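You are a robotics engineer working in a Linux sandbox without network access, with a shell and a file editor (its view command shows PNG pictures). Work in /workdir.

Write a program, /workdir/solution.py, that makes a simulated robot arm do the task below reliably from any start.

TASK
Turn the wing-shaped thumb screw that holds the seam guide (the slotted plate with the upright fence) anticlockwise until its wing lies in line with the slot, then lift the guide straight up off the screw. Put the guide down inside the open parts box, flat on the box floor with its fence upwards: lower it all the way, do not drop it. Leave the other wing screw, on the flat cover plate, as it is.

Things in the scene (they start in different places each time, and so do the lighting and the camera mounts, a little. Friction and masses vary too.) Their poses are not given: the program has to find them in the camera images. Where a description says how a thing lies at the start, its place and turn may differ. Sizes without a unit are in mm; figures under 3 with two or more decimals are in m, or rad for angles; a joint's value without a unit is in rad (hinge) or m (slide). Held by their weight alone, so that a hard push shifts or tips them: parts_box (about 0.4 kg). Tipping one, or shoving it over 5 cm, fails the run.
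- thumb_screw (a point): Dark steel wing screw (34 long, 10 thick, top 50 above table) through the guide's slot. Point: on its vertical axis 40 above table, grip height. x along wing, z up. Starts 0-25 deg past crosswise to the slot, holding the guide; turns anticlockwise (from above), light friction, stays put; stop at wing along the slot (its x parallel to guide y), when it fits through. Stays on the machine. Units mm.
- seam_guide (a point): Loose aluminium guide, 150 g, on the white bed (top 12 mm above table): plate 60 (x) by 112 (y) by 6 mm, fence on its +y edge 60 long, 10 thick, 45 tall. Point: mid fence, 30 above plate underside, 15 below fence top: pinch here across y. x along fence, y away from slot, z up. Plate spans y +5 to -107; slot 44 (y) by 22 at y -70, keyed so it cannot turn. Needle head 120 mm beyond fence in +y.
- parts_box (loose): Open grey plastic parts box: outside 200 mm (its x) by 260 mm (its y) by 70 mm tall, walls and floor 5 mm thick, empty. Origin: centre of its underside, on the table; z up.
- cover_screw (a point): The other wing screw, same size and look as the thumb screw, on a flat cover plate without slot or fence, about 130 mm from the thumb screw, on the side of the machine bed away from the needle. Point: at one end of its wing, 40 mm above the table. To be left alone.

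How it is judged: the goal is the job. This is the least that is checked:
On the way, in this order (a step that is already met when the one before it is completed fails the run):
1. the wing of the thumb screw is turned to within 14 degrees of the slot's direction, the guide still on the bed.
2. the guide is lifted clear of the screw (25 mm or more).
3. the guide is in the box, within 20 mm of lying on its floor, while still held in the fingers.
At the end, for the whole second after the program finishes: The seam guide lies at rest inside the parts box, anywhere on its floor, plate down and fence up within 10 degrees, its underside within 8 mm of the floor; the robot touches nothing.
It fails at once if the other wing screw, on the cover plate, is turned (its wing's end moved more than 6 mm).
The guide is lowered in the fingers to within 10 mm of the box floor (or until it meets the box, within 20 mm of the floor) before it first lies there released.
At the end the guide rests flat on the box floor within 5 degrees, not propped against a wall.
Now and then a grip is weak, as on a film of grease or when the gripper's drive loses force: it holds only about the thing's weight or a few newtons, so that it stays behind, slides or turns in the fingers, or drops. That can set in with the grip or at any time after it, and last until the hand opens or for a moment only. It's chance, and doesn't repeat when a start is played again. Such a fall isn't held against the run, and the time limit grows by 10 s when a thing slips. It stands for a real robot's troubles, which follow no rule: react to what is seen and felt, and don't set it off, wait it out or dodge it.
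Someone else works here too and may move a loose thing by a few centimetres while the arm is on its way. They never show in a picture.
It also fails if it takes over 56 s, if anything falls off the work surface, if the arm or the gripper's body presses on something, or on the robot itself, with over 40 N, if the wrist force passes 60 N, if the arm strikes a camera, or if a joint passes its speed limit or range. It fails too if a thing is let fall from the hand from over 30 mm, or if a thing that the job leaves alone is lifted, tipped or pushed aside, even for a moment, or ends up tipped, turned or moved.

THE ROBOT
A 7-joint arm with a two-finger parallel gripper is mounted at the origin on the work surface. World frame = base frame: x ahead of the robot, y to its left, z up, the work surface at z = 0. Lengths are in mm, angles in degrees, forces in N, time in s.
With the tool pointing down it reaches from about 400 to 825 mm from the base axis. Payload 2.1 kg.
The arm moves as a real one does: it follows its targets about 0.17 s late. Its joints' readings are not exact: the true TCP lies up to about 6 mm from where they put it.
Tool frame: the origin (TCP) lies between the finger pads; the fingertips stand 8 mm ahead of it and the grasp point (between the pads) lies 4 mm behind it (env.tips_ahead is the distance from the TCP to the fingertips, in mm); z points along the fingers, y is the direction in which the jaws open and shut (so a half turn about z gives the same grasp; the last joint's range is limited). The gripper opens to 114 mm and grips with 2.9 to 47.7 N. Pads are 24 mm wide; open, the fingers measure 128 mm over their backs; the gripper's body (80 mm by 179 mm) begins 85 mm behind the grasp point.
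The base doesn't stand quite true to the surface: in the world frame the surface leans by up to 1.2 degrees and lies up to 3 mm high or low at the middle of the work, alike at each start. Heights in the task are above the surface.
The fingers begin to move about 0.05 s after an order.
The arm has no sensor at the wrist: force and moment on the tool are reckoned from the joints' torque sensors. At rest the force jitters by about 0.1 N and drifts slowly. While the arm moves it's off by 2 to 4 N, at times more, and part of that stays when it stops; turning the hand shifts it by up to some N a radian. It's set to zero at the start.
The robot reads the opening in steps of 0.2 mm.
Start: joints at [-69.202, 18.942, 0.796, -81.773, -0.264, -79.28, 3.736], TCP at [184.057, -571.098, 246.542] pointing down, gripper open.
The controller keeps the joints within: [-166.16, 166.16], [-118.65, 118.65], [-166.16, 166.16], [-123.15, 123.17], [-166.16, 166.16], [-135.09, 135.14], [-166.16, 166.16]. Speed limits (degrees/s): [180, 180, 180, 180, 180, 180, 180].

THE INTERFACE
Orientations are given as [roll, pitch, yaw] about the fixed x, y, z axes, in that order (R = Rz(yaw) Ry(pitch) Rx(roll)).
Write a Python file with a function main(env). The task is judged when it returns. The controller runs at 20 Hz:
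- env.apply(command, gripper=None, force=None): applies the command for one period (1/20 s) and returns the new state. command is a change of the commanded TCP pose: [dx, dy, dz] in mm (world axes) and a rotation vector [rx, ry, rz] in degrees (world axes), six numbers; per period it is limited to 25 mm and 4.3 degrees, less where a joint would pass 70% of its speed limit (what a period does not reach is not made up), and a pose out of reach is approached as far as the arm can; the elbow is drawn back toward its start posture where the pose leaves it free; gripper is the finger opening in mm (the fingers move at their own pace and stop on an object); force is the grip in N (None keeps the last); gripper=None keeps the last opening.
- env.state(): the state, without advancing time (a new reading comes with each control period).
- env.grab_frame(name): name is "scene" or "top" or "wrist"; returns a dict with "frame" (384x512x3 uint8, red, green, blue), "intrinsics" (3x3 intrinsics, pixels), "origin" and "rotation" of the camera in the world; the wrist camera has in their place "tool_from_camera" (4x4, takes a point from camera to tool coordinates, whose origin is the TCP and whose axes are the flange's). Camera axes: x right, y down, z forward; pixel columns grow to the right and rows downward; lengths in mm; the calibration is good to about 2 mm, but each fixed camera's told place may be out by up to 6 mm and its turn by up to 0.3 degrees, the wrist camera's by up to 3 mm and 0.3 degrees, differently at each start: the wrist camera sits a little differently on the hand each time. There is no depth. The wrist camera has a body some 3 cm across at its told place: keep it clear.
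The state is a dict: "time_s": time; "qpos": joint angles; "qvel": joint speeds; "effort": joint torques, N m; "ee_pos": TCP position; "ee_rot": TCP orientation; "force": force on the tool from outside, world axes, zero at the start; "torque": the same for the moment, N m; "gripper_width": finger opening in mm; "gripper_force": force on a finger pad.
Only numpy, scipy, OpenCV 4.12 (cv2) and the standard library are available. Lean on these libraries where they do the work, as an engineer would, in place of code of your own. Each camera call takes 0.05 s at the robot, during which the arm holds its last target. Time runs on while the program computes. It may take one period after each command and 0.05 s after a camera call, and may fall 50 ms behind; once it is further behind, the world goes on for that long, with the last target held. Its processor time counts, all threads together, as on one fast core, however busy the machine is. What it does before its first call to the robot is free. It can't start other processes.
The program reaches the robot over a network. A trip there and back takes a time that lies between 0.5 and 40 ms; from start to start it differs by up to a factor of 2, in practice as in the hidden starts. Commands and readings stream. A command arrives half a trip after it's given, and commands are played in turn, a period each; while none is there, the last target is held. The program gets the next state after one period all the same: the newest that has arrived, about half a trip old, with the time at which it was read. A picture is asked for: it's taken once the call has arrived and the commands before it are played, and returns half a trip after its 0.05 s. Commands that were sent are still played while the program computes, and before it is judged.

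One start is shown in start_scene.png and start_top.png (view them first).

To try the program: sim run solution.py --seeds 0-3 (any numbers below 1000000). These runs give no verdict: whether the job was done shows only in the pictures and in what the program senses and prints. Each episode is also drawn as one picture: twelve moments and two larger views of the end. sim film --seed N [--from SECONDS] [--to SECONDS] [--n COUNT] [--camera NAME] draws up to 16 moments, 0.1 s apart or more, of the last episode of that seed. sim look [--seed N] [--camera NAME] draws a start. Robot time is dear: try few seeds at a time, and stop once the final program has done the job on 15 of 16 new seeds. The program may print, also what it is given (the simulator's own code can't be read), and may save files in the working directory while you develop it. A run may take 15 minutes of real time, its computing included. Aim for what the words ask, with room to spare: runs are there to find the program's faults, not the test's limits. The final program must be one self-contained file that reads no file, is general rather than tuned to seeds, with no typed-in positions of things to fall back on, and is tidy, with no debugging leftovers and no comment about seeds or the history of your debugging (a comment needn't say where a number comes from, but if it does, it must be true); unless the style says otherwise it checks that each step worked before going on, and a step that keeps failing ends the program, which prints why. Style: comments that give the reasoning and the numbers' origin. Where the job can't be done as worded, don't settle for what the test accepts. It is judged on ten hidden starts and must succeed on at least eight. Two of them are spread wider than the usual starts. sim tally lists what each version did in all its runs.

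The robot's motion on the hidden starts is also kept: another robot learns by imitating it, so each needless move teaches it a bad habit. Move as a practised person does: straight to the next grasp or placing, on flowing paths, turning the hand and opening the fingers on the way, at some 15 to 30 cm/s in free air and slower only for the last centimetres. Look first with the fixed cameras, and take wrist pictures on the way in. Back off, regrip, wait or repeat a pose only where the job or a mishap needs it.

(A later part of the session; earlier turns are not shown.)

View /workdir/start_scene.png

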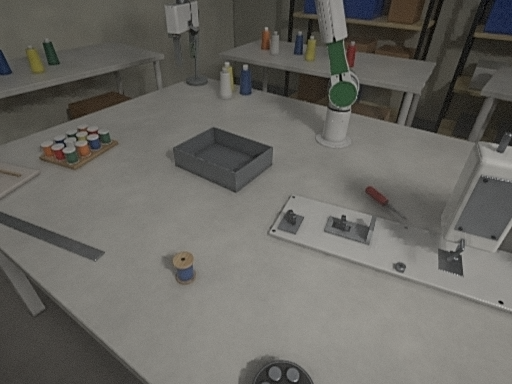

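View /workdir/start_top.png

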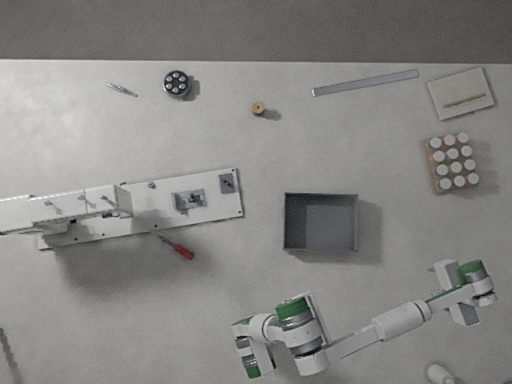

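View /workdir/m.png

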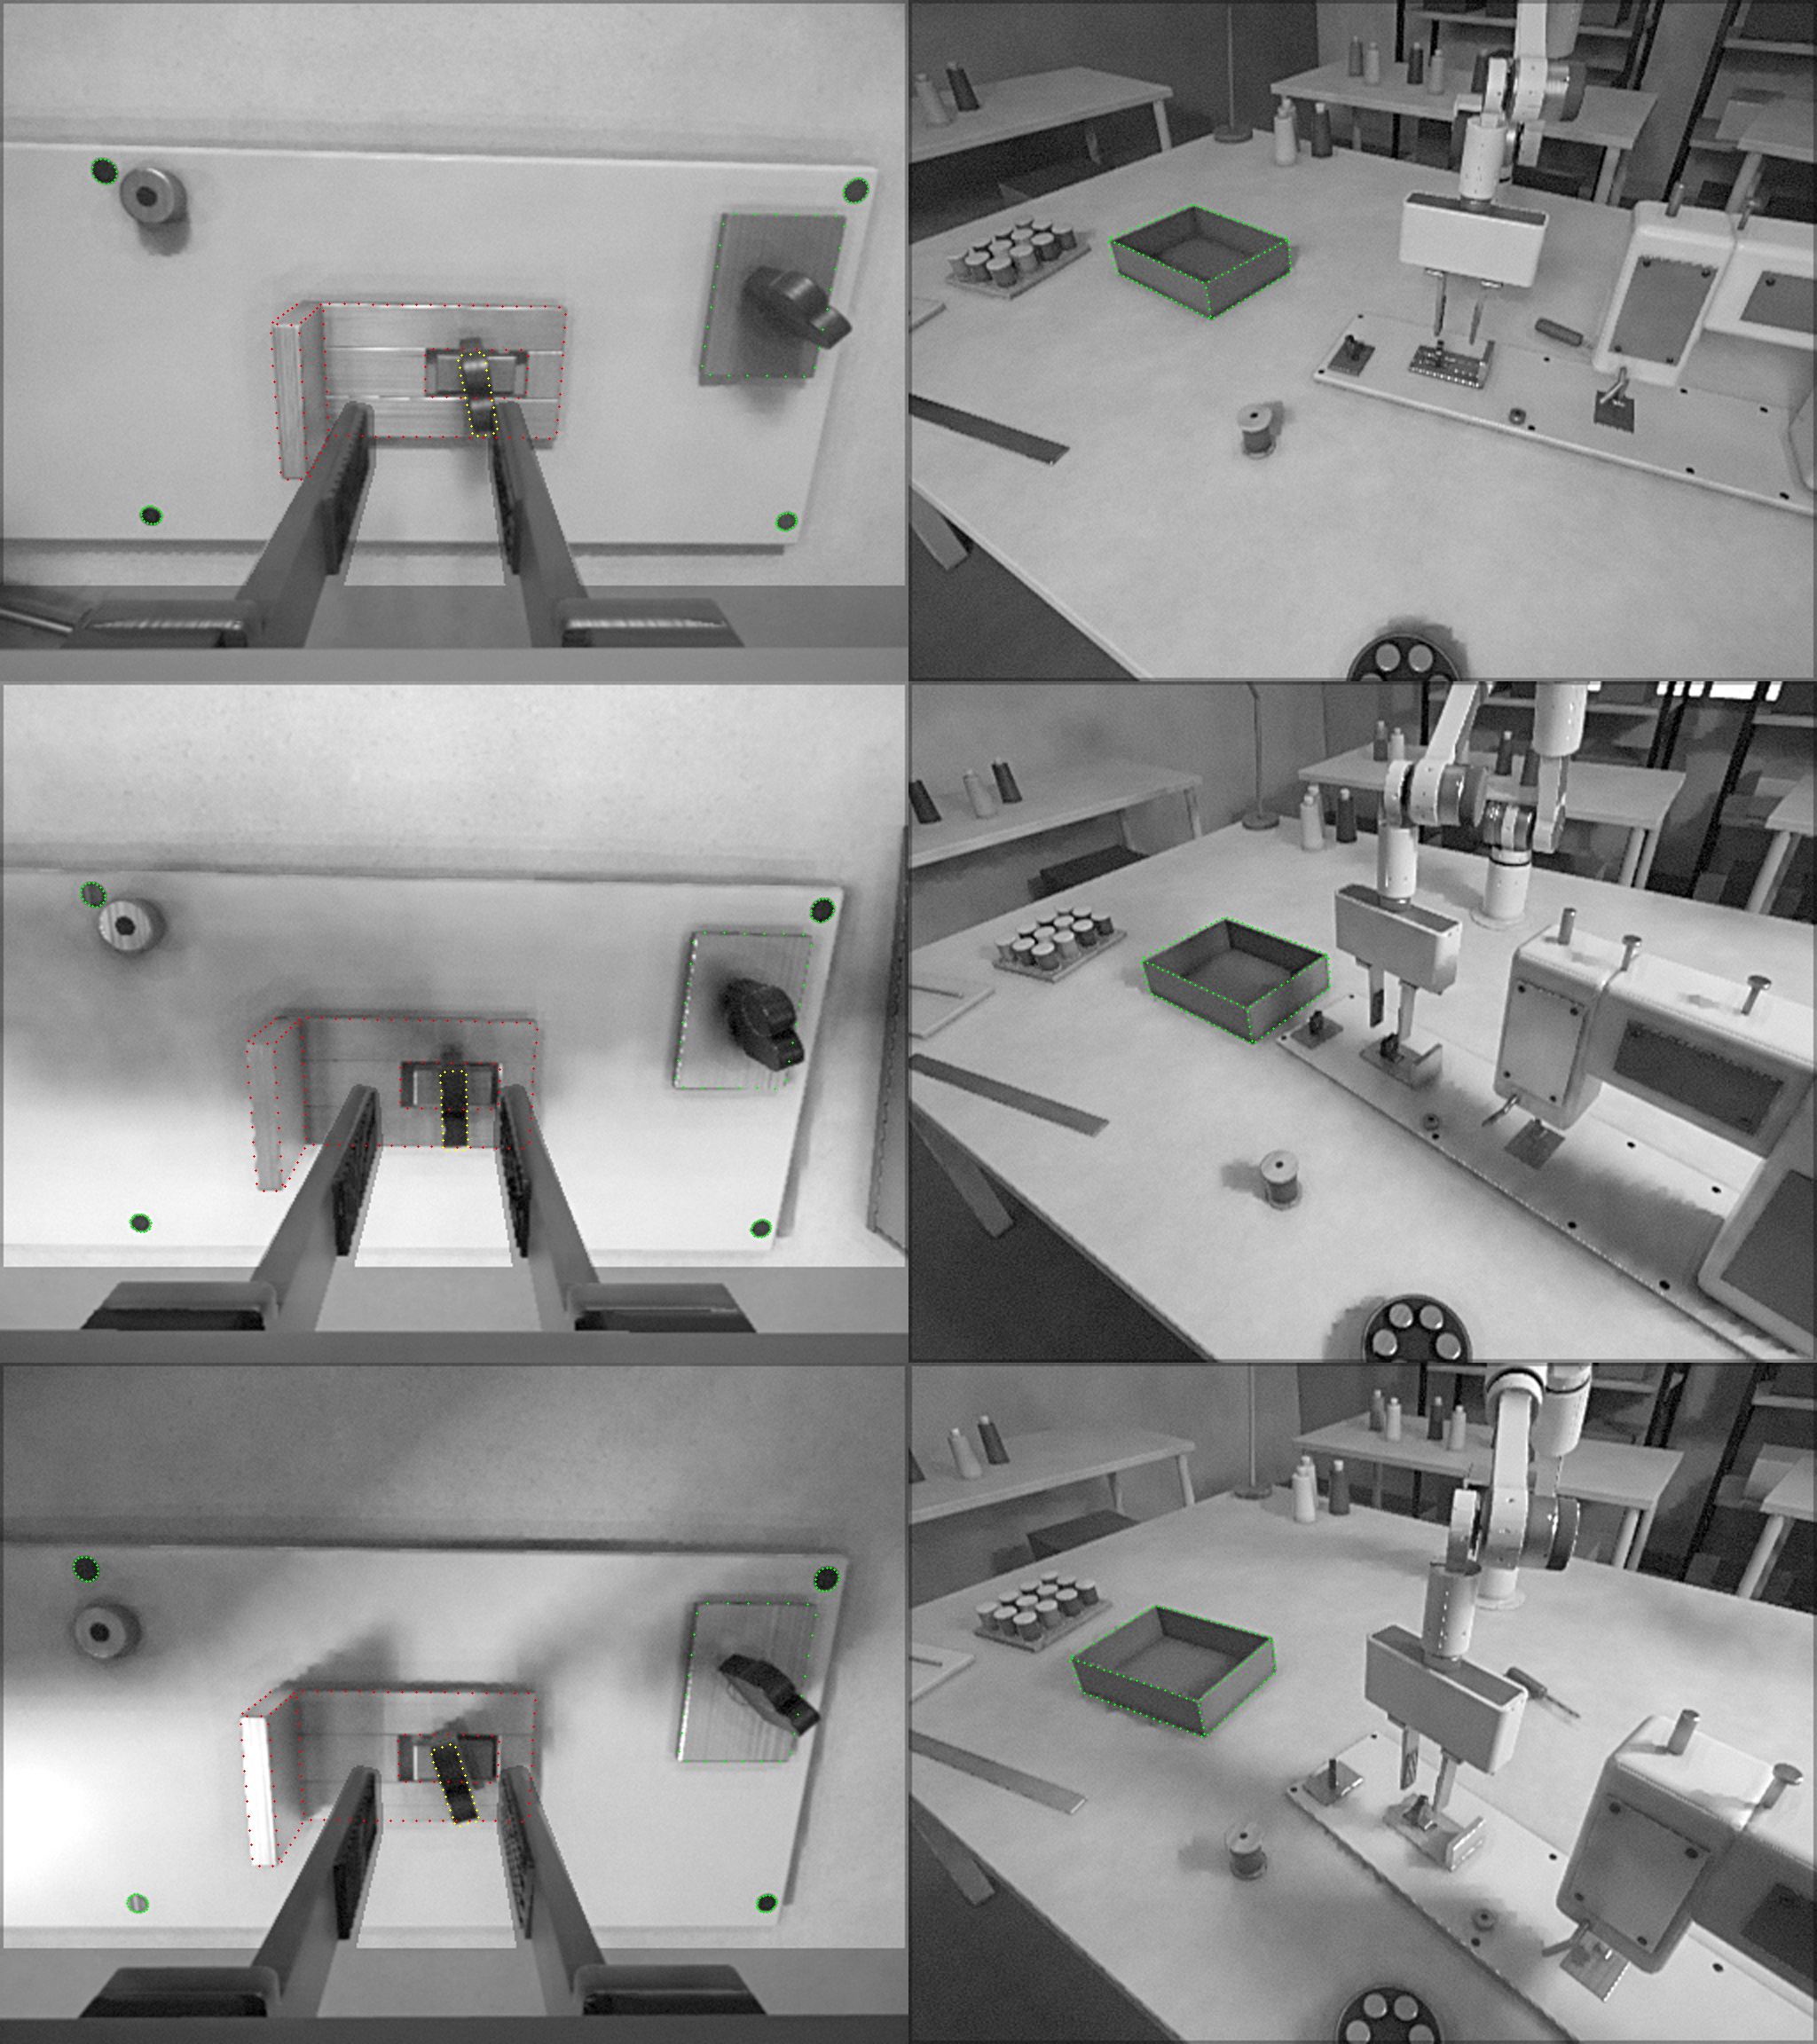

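```bash
cd /workdir; cat > tail.py <<'E'

import pickle
HOOK=None
class Spy:
    def __init__(s,e): s.e=e;s.log=[];s.pics=[];s.job=None;s.mem={}
    def state(s): return s.e.state()
    def apply(s,c,g=None,f=None):
        if HOOK and s.job: g,f=HOOK(s,g,f)
        st=s.e.apply(c,g,f)
        if s.job: s.log.append((st,s.job.arm.target.copy(),g,s.mem.get('ph')))
        return st
    def grab_frame(s,n):
        a=s.e.state();f=s.e.grab_frame(n);s.pics.append((n,f,a,s.e.state()));return f
def main(env):
    global refine,wing_angle
    np.set_printoptions(suppress=True,linewidth=170,precision=1);cv2.setNumThreads(1)
    e=Spy(env);j=Job(e);e.job=j;r0=refine;w0=wing_angle;fits=[]
    def refine(v,m,*a,**k):
        r=r0(v,m,*a,**k);n={id(BED):'BED',id(GUIDE):'GUIDE',id(BOX):'BOX'}.get(id(m),'fing');print('  ',n,r[0],round(r[1],2));fits.append((len(e.pics)-1,n,r,v.origin,v.axes,v.free>0));return r
    def wing_angle(*a):
        r=w0(*a);print('   wing %.0f %.2f'%r);return r
    for n in 'approach_screw turn_screw grip_fence carry_to_box set_down recover'.split():
        def w(*a,f=getattr(j,n),n=n): e.mem['ph']=n;print(n,round(env.state()['time_s'],2));return f(*a)
        setattr(j,n,w)
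    try: j.run();print('DONE')
    except Failure as f: print('FAIL',f)
    finally:
        k=int(abs([p for p in e.pics if p[0]=='top'][0][1]['origin'][0])*1000);print('key',k)
        pickle.dump(dict(log=e.log,pics=e.pics,fits=fits,bed=j.bed,box=j.box),open('d/r_%d.pkl'%k,'wb'))
E
cat > lg.py <<'E'
import pickle,sys,numpy as np
np.set_printoptions(suppress=True,linewidth=170,precision=1)
d=pickle.load(open('d/r_%s.pkl'%sys.argv[1],'rb'))
for s,t,g,ph in d['log'][::int(sys.argv[4])]:
    if float(sys.argv[2])<s['time_s']<float(sys.argv[3]): print('%.2f'%s['time_s'],(ph or '')[:5],s['ee_pos'],'%.1f'%s['ee_rot'][2],s['ee_pos']-t[:3],'F',s['force'],'w %.1f g %.1f'%(s['gripper_width'],s['gripper_force']),g)
E
cat solution.py tail.py > dev.py; sim run dev.py --seeds 0-1; python3 lg.py 284984 3.4 30 2
```

```text
seed 0: ran (17.72 s, 0.16 s of it while the program computed)
  peaks (forces smoothed over 0.04 s; joint_speed as a share of its limit): {'wrist_N': 9.54, 'joint_speed': 0.43}
  printed:
       fing [-4.   2.  -2.6  0.   0.  -0. ] 0.99
    approach_screw 0.33
       BED [652.4 183.8  11.9   0.5   0.6 -11.8] 0.99
       wing 17 0.83
    turn_screw 3.89
       BED [652.5 184.   12.    0.6   0.8 -11.8] 0.98
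       wing 19 0.86
    grip_fence 7.26
       wing 89 0.31
       GUIDE [654.2 185.9  12.2   0.6   0.9 -11.6] 0.91
    carry_to_box 10.47
       BOX [ 601.9 -313.9   -3.6    0.9    0.1    8.3] 0.98
    set_down 13.38
       BOX [ 600.5 -314.7   -4.3    1.4    0.1    8.1] 0.96
       GUIDE [ 603.  -336.2   -2.1    0.7    0.6    8.3] 1.0
    final 1.0 -0.5920086849809036 -2.5558190101419203 0.8596605403244447 3.8942644143074068 5.835378517073863
    DONE
    key 284984
seed 1: ran (17.27 s, 0.11 s of it while the program computed)
  peaks (forces smoothed over 0.04 s; joint_speed as a share of its limit): {'wrist_N': 13.69, 'joint_speed': 0.46}
  printed:
       fing [-3.8 -1.  -0.6 -0.   0.  -0. ] 0.96
    approach_screw 0.33
       BED [472.1 121.2  13.    0.5   0.5   9.8] 0.97
       wing 14 0.27
    turn_screw 3.4
       BED [471.9 120.8  14.    0.5   0.5   9.7] 0.99
       wing 15 0.39
    grip_fence 6.81
       wing 87 0.27
       GUIDE [471.9 120.   15.    0.5   0.5   9.6] 0.88
    carry_to_box 10.03
       BOX [ 455.2 -376.6   -5.9    0.7   -0.4   -3.5] 0.98
    set_down 12.88
       BOX [ 451.6 -379.9   -9.7    1.2   -0.6   -3.8] 0.97
       GUIDE [ 450.7 -402.1    0.3    1.     1.1   -4. ] 1.0
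    final 1.0 0.743718084599981 -3.034124551321996 1.4839364706491278 1.827107110481573 4.250595744878966
    DONE
    key 267683
seed 0 drawn, picture: /workdir/pics/film_7_0.png
seed 1 drawn, picture: /workdir/pics/film_7_1.png
2 run
3.42 appro [601.4  96.1 156.7] -8.1 [-24.2 -37.1   7.3] F [-9.9 -4.5 -0.9] w 34.1 g 0.0 34.0
3.52 appro [616.9 120.4 153.4] -5.8 [-23.8 -36.7   8.1] F [-9.6 -3.5 -0.9] w 34.1 g 0.0 34.0
3.62 appro [632.7 144.5 149.1] -3.6 [-19.7 -31.4  10.4] F [-10.2  -5.1  -1. ] w 34.1 g 0.0 34.0
3.73 appro [645.1 164.7 142.9] -1.7 [-13.5 -21.   13.4] F [-10.2  -4.7  -0.9] w 34.1 g 0.0 34.0
3.94 turn_ [654.9 184.5 125.3] 0.3 [-5.1 -3.5  6.4] F [-11.1  -3.4  -0.6] w 34.1 g 0.0 34.0
4.04 turn_ [657.4 182.3 120.9] 0.5 [-0.3 -4.  12.6] F [-10.6  -3.2  -0.1] w 34.1 g 0.0 34.0
4.14 turn_ [658.5 182.1 114.4] 2.0 [ 4.9 -1.3 16.8] F [-9.6 -4.2  0.6] w 34.1 g 0.0 34.0
4.24 turn_ [654.9 180.3 104.7] 3.8 [ 2.  -2.7 16.6] F [-9.6 -5.3  0.8] w 34.1 g 0.0 34.0
4.34 turn_ [652.6 177.8  94.7] 4.6 [-0.3 -5.2 14.9] F [-11.4  -5.1  -1.2] w 34.1 g 0.0 34.0
4.44 turn_ [652.  178.3  85.4] 5.0 [-0.9 -4.8 13. ] F [-9.8 -5.3 -0.1] w 34.1 g 0.0 34.0
4.61 turn_ [651.2 179.2  74. ] 5.2 [-1.6 -4.   8.1] F [-11.3  -4.7   0.4] w 34.1 g 0.0 34.0
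4.71 turn_ [651.4 179.6  69.1] 5.5 [-1.5 -3.8  9.6] F [-10.3  -4.9   1.2] w 34.1 g 0.0 34.0
4.81 turn_ [651.4 179.8  63.2] 6.3 [-1.5 -3.7 10. ] F [-10.9  -5.2   0.2] w 34.1 g 0.0 34.0
4.91 turn_ [651.3 179.9  56.9] 6.8 [-1.5 -3.7 10. ] F [-10.4  -5.2  -0.2] w 34.1 g 0.0 34.0
5.01 turn_ [651.2 180.   50.5] 7.1 [-1.6 -3.6  9.8] F [-10.9  -5.3  -0.4] w 34.1 g 0.0 34.0
5.11 turn_ [651.  180.1  44.7] 7.1 [-1.7 -3.5  7.7] F [-11.2  -5.5   0.2] w 34.1 g 0.0 34.0
5.21 turn_ [650.9 180.1  40.7] 7.2 [-1.8 -3.5  4.7] F [-11.5  -6.    0.7] w 34.1 g 0.0 34.0
5.31 turn_ [650.9 180.2  38.8] 7.2 [-1.9 -3.5  2.8] F [-10.2  -5.6   0.1] w 32.4 g 0.0 0.0
5.41 turn_ [650.3 180.1  37.8] 7.2 [-2.4 -3.6  1.8] F [-10.4  -5.2   0.5] w 21.4 g 0.0 0.0
5.51 turn_ [649.6 182.6  37.4] 7.2 [-3.1 -1.1  1.4] F [-9.9 -6.4  0.5] w 10.0 g 15.0 0.0
5.61 turn_ [649.6 182.6  37.4] 7.3 [-3.1 -1.1  1.4] F [-10.8  -5.2   0.5] w 10.0 g 15.0 0.0
5.71 turn_ [649.7 182.6  37.4] 7.3 [-3.1 -1.1  1.4] F [-10.5  -5.8  -0.4] w 10.0 g 15.0 0.0
5.81 turn_ [649.7 182.6  37.4] 7.8 [-3.1 -1.1  1.4] F [-11.1  -4.3  -1. ] w 10.0 g 15.0 0.0
5.91 turn_ [649.7 182.4  37.5] 10.5 [-3.  -1.3  1.4] F [-10.9  -5.7  -0.6] w 10.0 g 15.0 0.0
6.01 turn_ [649.8 182.   37.5] 15.6 [-2.9 -1.6  1.4] F [-12.7  -5.6  -1.6] w 10.0 g 15.0 0.0
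6.11 turn_ [650.  181.6  37.4] 22.2 [-2.8 -2.   1.3] F [-15.1  -7.6   4.9] w 10.0 g 15.0 0.0
6.21 turn_ [650.2 181.2  37.3] 29.3 [-2.6 -2.5  1.3] F [-14.6 -10.4   5.5] w 10.0 g 15.0 0.0
6.31 turn_ [650.4 180.8  37.3] 36.7 [-2.3 -2.9  1.3] F [-15.2  -9.6   5.7] w 10.0 g 15.0 0.0
6.41 turn_ [650.8 180.3  37.3] 44.2 [-2.  -3.3  1.3] F [-14.3 -11.6   5.4] w 10.0 g 15.0 0.0
6.51 turn_ [651.1 180.   37.3] 51.7 [-1.6 -3.7  1.2] F [-14.3 -12.1   5.2] w 10.0 g 15.0 0.0
6.61 turn_ [651.5 179.7  37.2] 59.2 [-1.2 -4.   1.2] F [-12.7 -12.6   4.3] w 10.0 g 15.0 0.0
6.71 turn_ [652.  179.4  37.2] 66.5 [-0.8 -4.2  1.2] F [-10.7 -12.4   3.5] w 10.0 g 15.0 0.0
6.81 turn_ [652.3 179.3  37.3] 72.3 [-0.4 -4.4  1.2] F [-10.9 -13.5   1.6] w 10.0 g 15.0 0.0
6.91 turn_ [652.6 179.2  37.3] 75.7 [-0.2 -4.4  1.3] F [ -9.3 -13.3   1.8] w 10.0 g 15.0 0.0
7.01 turn_ [652.6 179.2  37.2] 77.2 [-0.1 -4.5  1.2] F [ -9.  -14.2   4.3] w 10.0 g 15.0 0.0
7.11 turn_ [652.6 179.2  37.2] 77.7 [-0.1 -4.5  1.2] F [ -9.1 -13.9   5.2] w 10.0 g 15.0 34.0
7.21 turn_ [651.8 178.2  36.4] 78.2 [-0.9 -5.5  0.4] F [ -7.8 -14.4  -1. ] w 16.3 g 0.0 34.0
7.31 grip_ [649.2 177.4  35.9] 78.2 [-3.6 -6.3 -0.1] F [ -7.4 -16.   -1.2] w 28.8 g 0.0 34.0
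7.41 grip_ [649.9 178.5  36.5] 78.2 [-2.9 -5.1 -1.4] F [ -7.5 -16.1  -1. ] w 33.5 g 0.0 34.0
7.51 grip_ [650.3 179.3  38.6] 78.2 [-2.5 -4.2 -7. ] F [ -7.1 -14.9  -1.7] w 33.9 g 0.0 34.0
7.61 grip_ [650.5 179.5  46. ] 78.2 [ -2.5  -3.8 -13.2] F [ -7.7 -14.9  -2.1] w 34.1 g 0.0 34.0
7.71 grip_ [651.2 179.6  58.5] 78.2 [ -2.   -3.5 -15.7] F [ -7.9 -14.8  -2.3] w 34.1 g 0.0 34.0
7.81 grip_ [651.9 179.7  72.6] 78.2 [ -1.4  -3.3 -12.6] F [ -7.5 -15.6  -1.4] w 34.1 g 0.0 34.0
7.91 grip_ [652.3 179.7  83.7] 78.0 [-1.1 -3.8 -5.9] F [ -7.1 -14.9  -1.1] w 34.1 g 0.0 34.0
8.01 grip_ [652.3 180.1  89.5] 77.2 [-1.6 -5.6 -0.6] F [ -8.2 -15.3  -0.8] w 34.1 g 0.0 34.0
8.11 grip_ [651.8 181.6  91.9] 74.4 [-3.  -8.4  1.8] F [ -7.9 -15.1  -1.3] w 34.1 g 0.0 34.0
8.21 grip_ [653.1 185.4  94.9] 69.5 [ -2.9 -10.2   4.7] F [ -9.9 -15.3   0.2] w 34.1 g 0.0 34.0
8.31 grip_ [654.  191.   95.8] 63.1 [ -3.1 -10.4   5.6] F [-10.5 -14.4  -0. ] w 34.1 g 0.0 34.0
8.41 grip_ [654.5 199.6  96. ] 56.1 [-3.8 -7.5  5.8] F [-10.5 -13.1  -0.5] w 34.1 g 0.0 34.0
8.51 grip_ [655.6 206.3  96. ] 48.4 [-4.  -6.6  5.7] F [-10.  -11.   -0.9] w 34.1 g 0.0 34.0
8.61 grip_ [656.6 211.6  96.1] 40.7 [-4.2 -7.1  5.7] F [-11.2 -11.9  -1.1] w 34.1 g 0.0 34.0
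8.71 grip_ [657.8 217.5  96.1] 33.2 [-4.2 -7.   5.7] F [-11.  -10.   -0.4] w 34.1 g 0.0 34.0
8.81 grip_ [658.9 223.3  96.2] 25.6 [-4.3 -6.9  5.7] F [-11.4  -8.5  -0.8] w 34.1 g 0.0 34.0
8.91 grip_ [660.1 229.1  96.2] 18.0 [-4.3 -6.9  5.7] F [-10.8  -8.3  -0.2] w 34.1 g 0.0 34.0
9.01 grip_ [661.2 235.   96.2] 10.5 [-4.4 -6.8  5.6] F [-11.9  -7.2  -0.4] w 34.1 g 0.0 34.0
9.11 grip_ [662.3 240.7  96.2] 3.1 [-4.3 -6.1  5.6] F [-10.4  -5.8  -1.2] w 34.1 g 0.0 34.0
9.21 grip_ [663.3 246.   96.1] -3.4 [-4.  -4.2  6.7] F [-10.2  -4.9  -0.2] w 34.1 g 0.0 34.0
9.31 grip_ [664.3 249.9  94.6] -7.9 [-3.2 -1.6 10.4] F [-9.5 -4.2 -0. ] w 34.1 g 0.0 34.0
9.41 grip_ [665.3 252.1  90.5] -10.3 [-2.1  0.4 14.5] F [-10.1  -3.4  -0.3] w 34.1 g 0.0 34.0
9.51 grip_ [667.1 252.7  84.6] -11.3 [-0.3  0.9 17.1] F [-8.4 -3.1 -0.3] w 34.1 g 0.0 34.0
9.68 grip_ [666.3 251.2  70.4] -11.7 [-1.1 -0.9 11.5] F [-9.2 -4.1  0.9] w 34.1 g 0.0 34.0
9.78 grip_ [665.5 249.2  63.5] -11.8 [-2.6 -4.1 13. ] F [-9.2 -3.6  0.4] w 34.1 g 0.0 34.0
9.88 grip_ [666.5 249.7  55.2] -11.8 [-2.  -4.4 12.8] F [-9.  -3.1  0.8] w 34.1 g 0.0 34.0
9.97 grip_ [667.1 250.5  47.1] -11.7 [-1.4 -3.6  9.9] F [-9.7 -4.   0.7] w 34.1 g 0.0 34.0
10.07 grip_ [667.6 250.9  41.6] -11.7 [-0.9 -3.2  5.6] F [-9.2 -2.1 -0. ] w 34.1 g 0.0 34.0
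10.18 grip_ [667.6 250.9  39.2] -11.7 [-0.8 -3.2  3.3] F [-8.1 -2.3  0.5] w 32.4 g 0.0 0.0
10.28 grip_ [667.5 250.8  38.6] -11.7 [-1.  -3.4  2.6] F [-8.3 -3.   0.5] w 21.4 g 0.0 0.0
10.38 grip_ [667.4 251.2  38.3] -11.6 [-1.1 -3.   2.3] F [-8.6 -3.   0.1] w 9.8 g 40.0 0.0
10.47 grip_ [667.4 251.2  38.2] -11.6 [-1.1 -3.   2.3] F [-8.9 -2.4  3.3] w 9.8 g 40.0 0.0
10.63 carry [667.3 251.1  38.2] -11.6 [-1.1 -3.   2. ] F [-9.1 -2.1  6.4] w 9.8 g 40.0 0.0
10.73 carry [667.3 251.1  38.2] -11.6 [-1.2 -3.  -0.5] F [-9.2 -2.1  5.6] w 9.8 g 40.0 0.0
10.83 carry [666.9 250.9  38.4] -11.4 [-1.7 -3.2 -6.7] F [-7.9 -2.1 -0.7] w 9.8 g 40.0 0.0
10.93 carry [663.9 249.3  41.6] -11.6 [ -4.8  -4.6 -13.4] F [-9.  -2.4 -4. ] w 9.8 g 40.0 0.0
11.03 carry [663.6 248.9  50.4] -11.7 [ -5.2  -4.9 -15.5] F [-9.3 -2.7 -3.6] w 9.8 g 40.0 0.0
11.13 carry [665.4 249.4  62.8] -11.7 [ -3.5  -4.3 -14. ] F [-9.6 -3.1 -2.6] w 9.8 g 40.0 0.0
11.23 carry [666.4 249.7  75.1] -11.7 [ -2.6  -3.8 -12.7] F [-9.4 -2.6 -3.2] w 9.8 g 40.0 0.0
11.33 carry [667.  249.8  86.8] -11.7 [ -2.2  -3.5 -12. ] F [-9.8 -2.8 -3.5] w 9.8 g 40.0 0.0
11.43 carry [667.3 249.8  98. ] -11.6 [ -1.9  -2.9 -11.7] F [-8.5 -2.3 -3.6] w 9.8 g 40.0 0.0
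11.53 carry [667.2 249.  108.9] -11.6 [ -1.2   2.5 -10.6] F [-8.9 -1.7 -1.8] w 9.8 g 40.0 0.0
11.63 carry [666.5 243.7 118.8] -11.2 [ 0.3 13.5 -7. ] F [-10.1  -2.   -2.4] w 9.8 g 40.0 0.0
11.73 carry [666.7 230.3 127.5] -10.4 [ 4.1 25.2 -0.4] F [-8.5 -2.3 -1.7] w 9.8 g 40.0 0.0
11.83 carry [663.3 208.6 130.9] -9.7 [ 4.8 31.6  3. ] F [-9.1 -1.9 -2.7] w 9.8 g 40.0 0.0
11.93 carry [659.9 181.8 132. ] -8.7 [ 5.5 32.8  4.5] F [-8.2 -1.9 -2. ] w 9.8 g 40.0 0.0
12.03 carry [656.3 153.6 132.2] -7.8 [ 5.9 32.7  5. ] F [-9.  -2.  -2.8] w 9.8 g 40.0 0.0
12.13 carry [652.3 125.4 132.1] -6.7 [ 6.  32.6  5.1] F [-9.7 -2.5 -2.4] w 9.8 g 40.0 0.0
12.23 carry [648.4  97.3 131.8] -5.7 [ 6.1 32.5  5.2] F [-9.7 -2.5 -1.2] w 9.8 g 40.0 0.0
12.33 carry [644.4  69.1 131.5] -4.6 [ 6.1 32.4  5.2] F [-9.5 -2.7 -0.9] w 9.8 g 40.0 0.0
12.43 carry [640.3  41.  131.2] -3.5 [ 6.2 32.3  5.2] F [-8.7 -2.1 -2.5] w 9.8 g 40.0 0.0
12.53 carry [636.3  12.8 131. ] -2.4 [ 6.2 32.3  5.3] F [-9.7 -1.9 -2.5] w 9.8 g 40.0 0.0
12.63 carry [632.3 -15.3 130.7] -1.3 [ 6.2 32.2  5.3] F [-10.7  -3.1  -1.7] w 9.8 g 40.0 0.0
12.73 carry [628.1 -43.4 130.4] -0.3 [ 6.2 32.1  5.3] F [-10.6  -3.3  -1.8] w 9.8 g 40.0 0.0
12.83 carry [623.7 -71.5 130. ] 0.8 [ 5.8 32.1  5.3] F [-9.8 -4.3 -1.5] w 9.8 g 40.0 0.0
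12.93 carry [618.9 -99.5 129.9] 1.9 [ 5.1 32.2  5.5] F [-10.1  -3.8  -1.7] w 9.8 g 40.0 0.0
13.03 carry [ 613.7 -127.5  130. ] 3.0 [ 3.9 32.3  5.9] F [-9.7 -3.8 -2.2] w 9.8 g 40.0 0.0
13.13 carry [ 607.6 -155.1  130. ] 4.1 [ 1.9 32.7  6.1] F [-10.9  -4.4  -2.1] w 9.8 g 40.0 0.0
13.23 carry [ 603.7 -183.1  129.9] 5.3 [ 2.1 32.8  6.4] F [-10.4  -4.1  -2.1] w 9.8 g 40.0 0.0
13.33 carry [ 599.6 -211.1  129.7] 6.5 [ 1.5 29.8  6.5] F [-11.9  -4.   -2.1] w 9.8 g 40.0 0.0
13.50 set_d [ 591.9 -252.9  129.4] 7.4 [-3.8  4.3  6.4] F [-10.6  -5.3  -1.6] w 9.8 g 40.0 0.0
13.60 set_d [ 589.8 -264.1  129. ] 7.3 [-4.6 -0.5  7.3] F [-10.2  -6.5  -1.5] w 9.8 g 40.0 0.0
13.70 set_d [ 592.  -263.9  125.6] 8.0 [-1.6  0.6  9.6] F [-10.7  -6.4  -1.8] w 9.8 g 40.0 0.0
13.80 set_d [ 595.3 -264.6  120.9] 8.3 [ 1.8  0.  16.2] F [-10.1  -5.   -0.4] w 9.8 g 40.0 0.0
13.90 set_d [ 596.5 -267.2  110.6] 8.3 [ 3.  -2.6 20.4] F [-11.2  -4.7  -0.8] w 9.8 g 40.0 0.0
14.00 set_d [ 592.9 -266.5   96.2] 8.3 [-0.6 -1.9 21. ] F [-9.1 -4.7 -1.3] w 9.8 g 40.0 0.0
14.10 set_d [ 592.3 -267.    81. ] 8.3 [-1.2 -2.4 20.7] F [-10.6  -5.5  -0.5] w 9.8 g 40.0 0.0
14.20 set_d [ 592.  -267.3   66.2] 8.3 [-1.5 -2.7 19.1] F [-11.   -5.4  -1.9] w 9.8 g 40.0 0.0
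14.30 set_d [ 591.7 -267.5   53.1] 8.2 [-1.8 -3.  14.8] F [-10.9  -5.5  -1.6] w 9.8 g 40.0 0.0
14.40 set_d [ 591.6 -267.7   43.7] 8.2 [-1.9 -3.2 10. ] F [-10.   -6.5  -1.3] w 9.8 g 40.0 0.0
14.50 set_d [ 591.7 -267.9   38. ] 8.1 [-1.8 -3.4  6.8] F [-10.6  -5.2  -0.9] w 9.8 g 40.0 0.0
14.60 set_d [ 591.9 -268.1   34.6] 8.1 [-1.6 -3.5  5.6] F [-10.6  -5.8  -1.8] w 9.8 g 40.0 0.0
14.70 set_d [ 591.9 -268.1   32.1] 8.1 [-1.5 -3.6  5.3] F [-10.5  -5.3  -2.1] w 9.8 g 40.0 0.0
14.80 set_d [ 592.  -268.1   29.8] 8.1 [-1.5 -3.6  5.2] F [-10.4  -5.5  -1.8] w 9.8 g 40.0 0.0
14.90 set_d [ 591.9 -268.1   27.5] 8.1 [-1.6 -3.5  5. ] F [-10.2  -5.8  -1.4] w 9.8 g 40.0 0.0
15.00 set_d [ 591.9 -268.1   25.2] 8.1 [-1.6 -3.5  5. ] F [-10.8  -5.2  -1.7] w 9.8 g 40.0 0.0
15.10 set_d [ 592.1 -268.2   23.5] 8.0 [-1.4 -3.6  5.4] F [-10.3  -5.2   4.3] w 9.8 g 40.0 0.0
15.20 set_d [ 592.2 -268.3   23.4] 8.0 [-1.3 -3.7  7.5] F [-13.9  -4.1  10.8] w 9.8 g 40.0 0.0
15.30 set_d [ 593.6 -269.    22.8] 8.0 [ 0.1 -4.4 -0.7] F [-10.6  -6.3   0.1] w 11.4 g 0.0 34.0
15.40 set_d [ 592.7 -268.5   22.5] 8.0 [-0.8 -4.  -0.9] F [-10.8  -5.8  -1.3] w 22.2 g 0.0 34.0
15.50 set_d [ 590.4 -267.6   22.6] 8.0 [-3.1 -3.1 -1.1] F [-11.2  -5.7  -0.7] w 32.2 g 0.0 34.0
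15.60 set_d [ 590.9 -267.8   23.5] 8.0 [-2.6 -3.2 -3.8] F [-10.5  -6.2  -0.9] w 33.9 g 0.0 34.0
15.70 set_d [ 590.6 -267.6   27. ] 8.0 [-2.9 -3.  -9.8] F [-9.5 -4.6 -1.1] w 34.1 g 0.0 34.0
15.80 set_d [ 589.7 -267.2   36. ] 8.0 [ -3.8  -2.6 -15.3] F [-10.8  -4.9  -2.4] w 34.1 g 0.0 34.0
15.90 set_d [ 589.8 -267.3   50. ] 8.0 [ -3.7  -2.7 -17.5] F [-10.8  -4.7  -1.6] w 34.1 g 0.0 34.0
16.00 set_d [ 591.1 -267.8   65.9] 8.0 [ -2.4  -3.2 -17.4] F [-10.8  -5.4  -0.7] w 34.1 g 0.0 34.0
16.10 set_d [ 591.7 -268.    81.5] 8.0 [ -1.8  -3.5 -14.2] F [-10.6  -5.2  -1.1] w 34.1 g 0.0 34.0
16.20 set_d [ 592.  -268.1   93.9] 8.0 [-1.5 -3.6 -8.1] F [-10.3  -6.   -0.9] w 34.1 g 0.0 34.0
16.30 set_d [ 592.  -268.1  101.2] 8.0 [-1.5 -3.6 -2.2] F [-10.8  -5.7  -1. ] w 34.1 g 0.0 34.0
```

View /workdir/pics/film_7_0.png

```bash
cd /workdir; python3 lg.py 284984 0 1.2 1;python3 lg.py 267683 3 11.5 2
```

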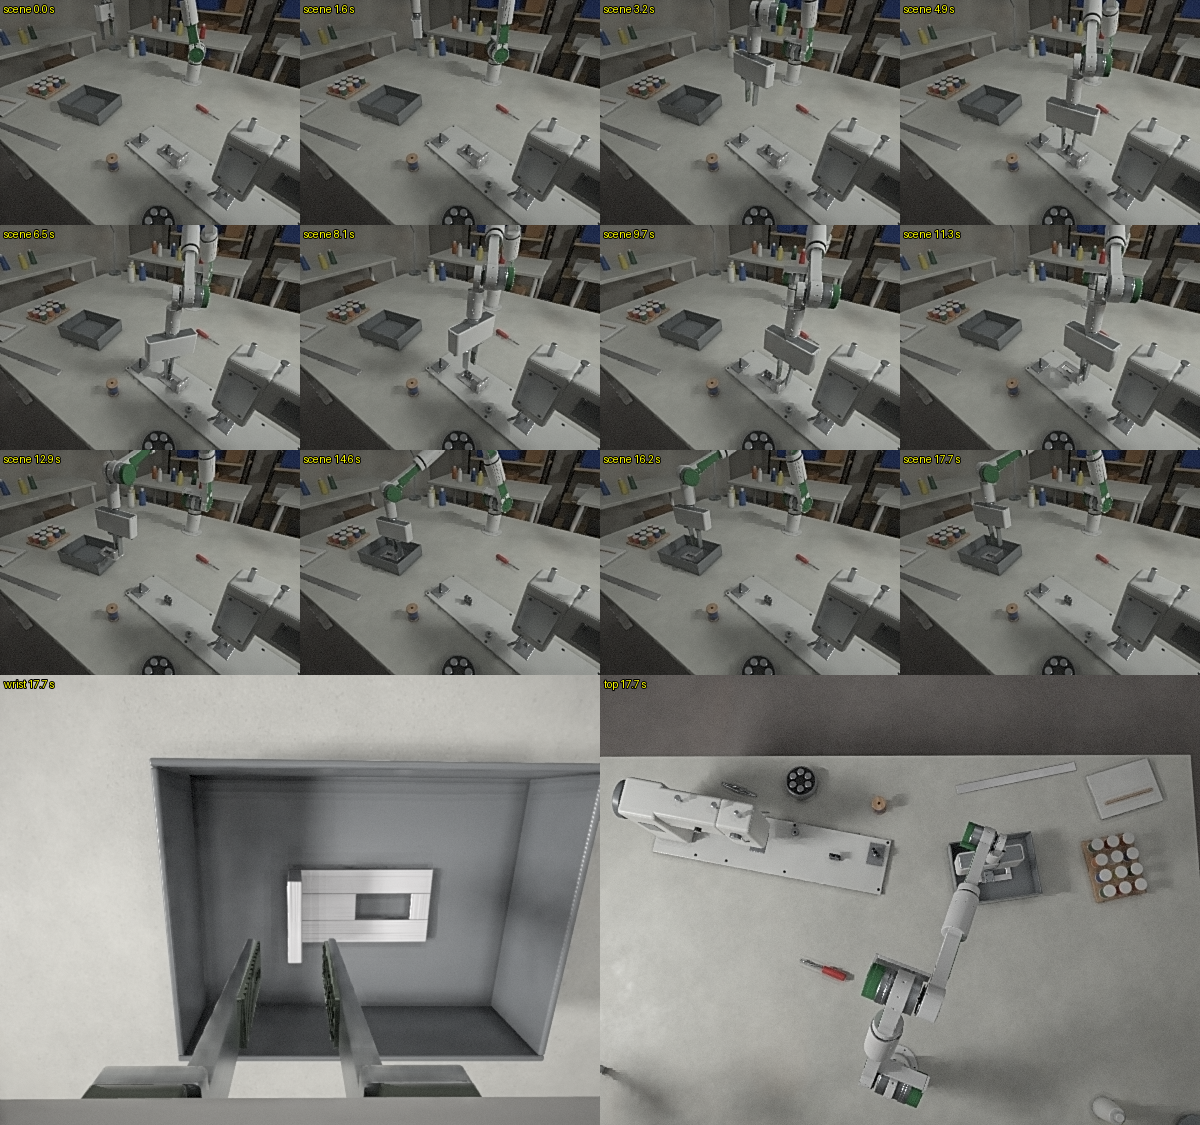

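```text
0.33  [ 185.7 -567.6  244.4] -72.1 [-0. -0. -0.] F [-0.1 -0.2  0.1] w 113.6 g 0.0 None
0.38 appro [ 185.7 -567.6  244.4] -72.1 [0. 0. 0.] F [-0.1 -0.3  0.2] w 113.6 g 0.0 34.0
0.42 appro [ 185.7 -567.6  244.4] -72.1 [-0.3 -0.5  0.1] F [-0.1 -0.3  0. ] w 112.0 g 0.0 34.0
0.47 appro [ 185.7 -567.6  244.6] -72.1 [-1.4 -2.2  0.5] F [ 0.  -0.4 -0.8] w 107.1 g 0.0 34.0
0.53 appro [ 185.5 -568.   245.2] -72.0 [-3.9 -6.4  1.6] F [-0.3 -0.4 -0.6] w 101.0 g 0.0 34.0
0.57 appro [ 186.1 -568.3  245.4] -71.9 [ -7.2 -12.7   2.7] F [-0.7  0.2 -1.6] w 94.5 g 0.0 34.0
0.62 appro [ 187.8 -565.5  245.2] -71.7 [-10.8 -18.3   3.6] F [-0.9 -1.3 -0.2] w 87.9 g 0.0 34.0
0.68 appro [ 190.4 -559.9  244.5] -71.2 [-14.7 -23.2   4.3] F [-1.9 -0.8 -1. ] w 81.2 g 0.0 34.0
0.72 appro [ 194.4 -552.6  243.7] -70.5 [-18.  -27.6   5.1] F [-0.9 -0.5 -0.9] w 74.5 g 0.0 34.0
0.78 appro [ 199.7 -543.8  242.6] -69.7 [-20.4 -31.    5.7] F [-2.6 -0.3 -0.4] w 67.7 g 0.0 34.0
0.82 appro [ 206.4 -533.6  241.4] -68.7 [-21.4 -33.    6.1] F [-1.6 -0.6 -0. ] w 61.0 g 0.0 34.0
0.88 appro [ 214.1 -522.4  240. ] -67.6 [-21.3 -34.    6.4] F [-2.2  0.  -0.2] w 54.1 g 0.0 34.0
0.93 appro [ 222.9 -510.4  238.6] -66.4 [-20.2 -34.2   6.6] F [-1.4 -0.6 -0.9] w 47.3 g 0.0 34.0
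0.97 appro [ 231.8 -498.   237. ] -65.1 [-18.9 -33.9   6.6] F [-2.   0.1 -0.2] w 40.6 g 0.0 34.0
1.02 appro [ 240.6 -485.3  235.5] -63.8 [-17.8 -33.4   6.8] F [-0.1  0.4 -0.3] w 36.3 g 0.0 34.0
1.07 appro [ 248.1 -473.   233.9] -62.6 [-17.9 -33.3   6.8] F [-2.8 -0.6 -0.6] w 34.9 g 0.0 34.0
1.12 appro [ 255.2 -460.6  232.3] -61.5 [-18.5 -33.1   6.9] F [-2.2 -0.  -0.3] w 34.3 g 0.0 34.0
1.18 appro [ 262.3 -447.8  230.7] -60.3 [-19.  -32.5   6.9] F [-2.3 -0.5 -0.4] w 34.1 g 0.0 34.0
3.03 appro [458.1  59.7 156.6] 12.3 [ -4.7 -33.6   8.1] F [ 3.   8.5 -0.1] w 34.1 g 0.0 34.0
3.13 appro [458.4  85.4 151.3] 15.8 [ -5.1 -30.5   8.6] F [1.5 8.9 0.8] w 34.1 g 0.0 34.0
3.23 appro [459.7 107.7 145.5] 18.9 [ -4.2 -22.5  11. ] F [ 1.8  8.7 -0.4] w 34.1 g 0.0 34.0
3.33 appro [460.2 123.5 138.3] 21.1 [ -3.8 -12.   14. ] F [-0.3  9.5 -0.1] w 34.1 g 0.0 34.0
3.50 turn_ [462.3 133.1 125.9] 22.5 [-2.2 -2.1 12.2] F [ 2.  10.1 -0.4] w 34.1 g 0.0 34.0
3.60 turn_ [463.6 131.5 117.6] 22.7 [-4.8  3.1 14. ] F [ 1.6 10.   0.2] w 34.1 g 0.0 34.0
3.70 turn_ [466.8 125.4 107.7] 23.0 [-5.5  3.8 14. ] F [ 0.9  9.9 -0.9] w 34.1 g 0.0 34.0
3.80 turn_ [470.3 118.2  97.7] 23.1 [-2.4 -2.6 12.8] F [ 1.3 11.2 -0.2] w 34.1 g 0.0 34.0
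3.90 turn_ [470.7 113.3  88.7] 23.1 [-1.9 -7.5 11.6] F [0.7 9.6 1.6] w 34.1 g 0.0 34.0
4.06 turn_ [469.7 117.3  78.1] 23.7 [-2.9 -3.5  7.9] F [ 0.9  9.6 -0. ] w 34.1 g 0.0 34.0
4.16 turn_ [470.8 120.7  73.1] 24.2 [-1.7  0.1  8.6] F [ 0.6 10.2  0.5] w 34.1 g 0.0 34.0
4.26 turn_ [471.8 119.7  67.5] 24.5 [-0.6 -0.9  9.1] F [1.  9.2 1. ] w 34.1 g 0.0 34.0
4.36 turn_ [471.  118.4  61.4] 24.6 [-1.3 -2.2  9.4] F [ 0.2 10.4 -0.4] w 34.1 g 0.0 34.0
4.46 turn_ [470.9 117.9  55.1] 24.6 [-1.4 -2.7  9.5] F [0.9 8.8 0.8] w 34.1 g 0.0 34.0
4.56 turn_ [470.7 117.5  49. ] 24.6 [-1.5 -3.1  8.5] F [ 1.2 10.1  0.2] w 34.1 g 0.0 34.0
4.66 turn_ [470.6 117.2  44.1] 24.7 [-1.6 -3.5  5.9] F [0.6 9.3 0.7] w 34.1 g 0.0 34.0
4.76 turn_ [470.6 117.1  41.6] 24.6 [-1.6 -3.6  3.5] F [1.  9.9 1.1] w 34.1 g 0.0 0.0
4.86 turn_ [470.2 117.1  40.3] 24.6 [-1.9 -3.6  2.2] F [1.6 9.8 1.5] w 26.7 g 0.0 0.0
4.96 turn_ [469.2 116.9  39.5] 24.6 [-3.  -3.8  1.4] F [1.6 8.3 2.5] w 13.9 g 2.1 0.0
5.06 turn_ [468.5 117.6  39.4] 24.4 [-3.7 -3.   1.4] F [ 1.1 10.5  2. ] w 10.0 g 15.0 0.0
5.16 turn_ [468.5 117.6  39.4] 24.5 [-3.7 -3.1  1.4] F [ 1.1 10.8  1.1] w 10.0 g 15.0 0.0
5.26 turn_ [468.5 117.6  39.4] 24.8 [-3.7 -3.1  1.4] F [ 0.8 11.7  0.4] w 10.0 g 15.0 0.0
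5.36 turn_ [468.6 117.5  39.4] 26.5 [-3.6 -3.2  1.4] F [ 0.7 11.1 -0.3] w 10.0 g 15.0 0.0
5.46 turn_ [468.7 117.2  39.4] 30.7 [-3.4 -3.5  1.4] F [ 0.2 11.1 -0.6] w 10.0 g 15.0 0.0
5.56 turn_ [469.  116.8  39.4] 36.8 [-3.2 -3.9  1.4] F [ 0.2 11.3 -1.2] w 10.0 g 15.0 0.0
5.66 turn_ [469.4 116.3  39.4] 43.8 [-2.8 -4.3  1.4] F [-2.3 11.4  0.4] w 10.0 g 15.0 0.0
5.76 turn_ [469.9 115.9  39.4] 51.2 [-2.3 -4.7  1.3] F [-2.2 10.4  1.8] w 10.0 g 15.0 0.0
5.86 turn_ [470.4 115.6  39.4] 58.7 [-1.8 -5.1  1.3] F [-3.1 10.3  0.6] w 10.0 g 15.0 0.0
5.96 turn_ [470.9 115.3  39.4] 66.2 [-1.3 -5.3  1.3] F [-3.9 11.3 -0.2] w 10.0 g 15.0 0.0
6.06 turn_ [471.5 115.1  39.3] 73.7 [-0.7 -5.6  1.3] F [-2.5 11.5 -0.1] w 10.0 g 15.0 0.0
6.16 turn_ [472.1 114.9  39.3] 81.2 [-0.1 -5.7  1.3] F [-5.2 11.5 -0.7] w 10.0 g 15.0 0.0
6.26 turn_ [472.7 114.9  39.3] 88.4 [ 0.5 -5.8  1.3] F [-5.9 12.  -0.3] w 10.0 g 15.0 0.0
6.36 turn_ [473.2 114.9  39.3] 94.1 [ 1.  -5.8  1.3] F [-6.3 11.1 -0.8] w 10.0 g 15.0 0.0
6.46 turn_ [473.4 114.9  39.3] 97.3 [ 1.2 -5.7  1.3] F [-5.4 11.1 -1.3] w 10.0 g 15.0 0.0
6.56 turn_ [473.5 115.   39.3] 98.7 [ 1.3 -5.7  1.3] F [-2.  11.3 -2.3] w 10.0 g 15.0 0.0
6.66 turn_ [473.5 115.   39.4] 99.1 [ 1.3 -5.7  1.3] F [-0.2 12.  -6.2] w 10.0 g 15.0 34.0
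6.76 turn_ [470.1 114.6  39.7] 99.3 [-2.1 -6.   1.7] F [-5.7 10.3  0.3] w 17.3 g 0.0 34.0
6.86 grip_ [467.4 115.5  39.8] 99.6 [-4.8 -5.1  1.8] F [-4.7 11.2 -0.2] w 29.8 g 0.0 34.0
6.96 grip_ [469.  119.1  40.7] 99.9 [-3.2 -1.5  0.8] F [-5.4 11.1  0.7] w 33.5 g 0.0 34.0
7.06 grip_ [470.6 118.8  42.4] 99.8 [-1.7 -1.8 -5.2] F [-5.1  9.9 -0.7] w 33.9 g 0.0 34.0
7.16 grip_ [469.2 117.6  49.1] 99.7 [ -3.2  -2.9 -12.1] F [-6.7 10.9 -1.7] w 34.1 g 0.0 34.0
7.26 grip_ [469.1 116.8  61.4] 99.7 [ -3.5  -3.5 -14.8] F [-6.4 10.5 -1. ] w 34.1 g 0.0 34.0
7.36 grip_ [470.2 116.9  75.2] 99.6 [ -2.5  -3.4 -12. ] F [-6.7  9.7  0.1] w 34.1 g 0.0 34.0
7.46 grip_ [470.9 116.9  85.8] 99.5 [-1.7 -3.8 -5.9] F [-7.1 10.7 -0.6] w 34.1 g 0.0 34.0
7.56 grip_ [470.9 117.6  91.3] 98.7 [-1.4 -5.5 -0.8] F [-6.1 10.2 -0.1] w 34.1 g 0.0 34.0
7.66 grip_ [470.3 119.6  93.2] 95.9 [-1.3 -7.8  1.1] F [-5.4  9.6 -0.6] w 34.1 g 0.0 34.0
7.76 grip_ [469.5 123.4  94.3] 90.8 [-1.1 -9.6  2.1] F [-4.4 10.1  1.1] w 34.1 g 0.0 34.0
7.86 grip_ [468.6 128.6  95.5] 84.2 [ -1.  -10.2   3.3] F [-4.3  9.7 -0.2] w 34.1 g 0.0 34.0
7.96 grip_ [467.6 134.2  96.2] 77.0 [ -1.  -10.4   4. ] F [-2.7  9.9  0.5] w 34.1 g 0.0 34.0
8.06 grip_ [466.6 140.   96.4] 69.5 [ -1.  -10.4   4.1] F [-3.7 11.8  0.2] w 34.1 g 0.0 34.0
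8.16 grip_ [465.7 145.8  96.5] 61.9 [ -1.  -10.4   4.2] F [-1.1 11.  -0.3] w 34.1 g 0.0 34.0
8.26 grip_ [464.8 151.7  96.6] 54.2 [ -0.8 -10.3   4.2] F [-2.5  9.4  0. ] w 34.1 g 0.0 34.0
8.36 grip_ [464.  157.7  96.6] 46.5 [ -0.6 -10.2   4.2] F [-1.5  9.   0.2] w 34.1 g 0.0 34.0
8.46 grip_ [463.  163.5  96.7] 38.9 [ -0.6 -10.2   4.2] F [-0.6  9.8  0.5] w 34.1 g 0.0 34.0
8.56 grip_ [462.  169.3  96.7] 31.3 [ -0.6 -10.2   4.2] F [0.3 9.3 0.3] w 34.1 g 0.0 34.0
8.66 grip_ [461.  175.   96.8] 23.9 [-0.8 -9.6  4.2] F [ 1.1  8.7 -0.4] w 34.1 g 0.0 34.0
8.76 grip_ [460.2 180.1  96.6] 17.6 [-1.  -7.8  5.3] F [ 1.6  8.8 -0.3] w 34.1 g 0.0 34.0
8.86 grip_ [459.7 183.6  94.9] 13.2 [-1.3 -5.6  8.7] F [1.5 8.  1.8] w 34.1 g 0.0 34.0
8.96 grip_ [460.6 186.   91.3] 11.0 [-0.2 -3.4 13.3] F [ 0.8  8.6 -0.2] w 34.1 g 0.0 34.0
9.06 grip_ [463.5 188.   84.3] 10.1 [ 2.8 -1.4 14.8] F [3.6 8.9 0.9] w 34.1 g 0.0 34.0
9.22 grip_ [460.2 186.5  71.1] 9.7 [-0.5 -2.9 10.1] F [2.6 9.1 1.3] w 34.1 g 0.0 34.0
9.32 grip_ [459.5 186.   64.2] 9.6 [-1.1 -3.  11.2] F [1.6 9.4 1.3] w 34.1 g 0.0 34.0
9.43 grip_ [459.2 185.8  56.5] 9.5 [-1.4 -3.1 11.4] F [1.8 7.8 0.1] w 34.1 g 0.0 34.0
9.53 grip_ [458.9 185.6  49. ] 9.5 [-1.6 -3.3  9.1] F [1.9 8.8 0.9] w 34.1 g 0.0 34.0
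9.62 grip_ [458.7 185.5  44. ] 9.5 [-1.8 -3.4  5.3] F [2.3 8.6 1.5] w 34.1 g 0.0 34.0
9.72 grip_ [458.8 185.4  41.9] 9.5 [-1.7 -3.5  3.2] F [2.4 8.8 1.5] w 31.8 g 0.0 0.0
9.82 grip_ [458.9 185.3  41.2] 9.5 [-1.5 -3.6  2.5] F [1.4 8.6 1.6] w 20.4 g 0.0 0.0
9.93 grip_ [459.2 185.8  41.1] 9.6 [-1.2 -3.   2.4] F [0.7 8.8 0.3] w 9.8 g 39.9 0.0
10.03 grip_ [459.3 185.8  41. ] 9.6 [-1.2 -3.1  2.4] F [0.8 8.4 0.7] w 9.8 g 39.9 0.0
10.18 carry [459.3 185.8  41. ] 9.6 [-1.2 -3.1  2.2] F [0.9 8.6 1.9] w 9.8 g 39.9 0.0
10.28 carry [459.3 185.8  41. ] 9.6 [-1.2 -3.1 -0.2] F [1.  8.5 1.5] w 9.8 g 39.9 0.0
10.38 carry [457.1 184.6  41.3] 9.7 [-3.5 -4.2 -6.3] F [ 1.9  8.6 -1.6] w 9.8 g 39.9 0.0
10.48 carry [456.8 184.2  46.6] 9.7 [ -3.9  -4.5 -10.9] F [ 4.   9.5 -1.8] w 9.8 g 39.9 0.0
10.58 carry [456.  184.   56.1] 9.3 [ -4.9  -4.7 -12.2] F [ 2.3  8.8 -3.5] w 9.8 g 39.9 0.0
10.68 carry [456.7 184.1  67.4] 9.2 [ -4.2  -4.5 -11.8] F [ 1.6  7.8 -2.9] w 9.8 g 39.9 0.0
10.78 carry [459.  185.   78.9] 9.3 [ -2.1  -3.5 -11.2] F [ 2.8  8.6 -2.1] w 9.8 g 39.9 0.0
10.88 carry [459.4 185.2  90.2] 9.6 [ -1.7  -3.3 -10.8] F [ 3.4  8.1 -2.9] w 9.8 g 39.9 0.0
10.98 carry [459.6 185.  101.2] 9.6 [ -1.7  -2.8 -10.6] F [ 2.1  8.7 -2.4] w 9.8 g 39.9 0.0
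11.08 carry [459.5 184.1 112. ] 9.5 [-1.8  2.7 -9.6] F [ 1.7  9.2 -2.3] w 9.8 g 39.9 0.0
11.18 carry [459.4 178.1 121.4] 9.5 [-1.9 13.5 -6.5] F [ 2.  10.1 -1.6] w 9.8 g 39.9 0.0
11.28 carry [460.7 162.2 128.9] 9.0 [-0.5 23.4 -1.2] F [ 1.9  8.5 -1.7] w 9.8 g 39.9 0.0
11.38 carry [462.8 138.9 133.1] 8.8 [ 1.8 28.7  3. ] F [ 2.7 10.3 -0.7] w 9.8 g 39.9 0.0
11.48 carry [462.8 111.3 134.1] 7.8 [ 2.  29.8  4.3] F [ 2.3  9.  -1.9] w 9.8 g 39.9 0.0
```

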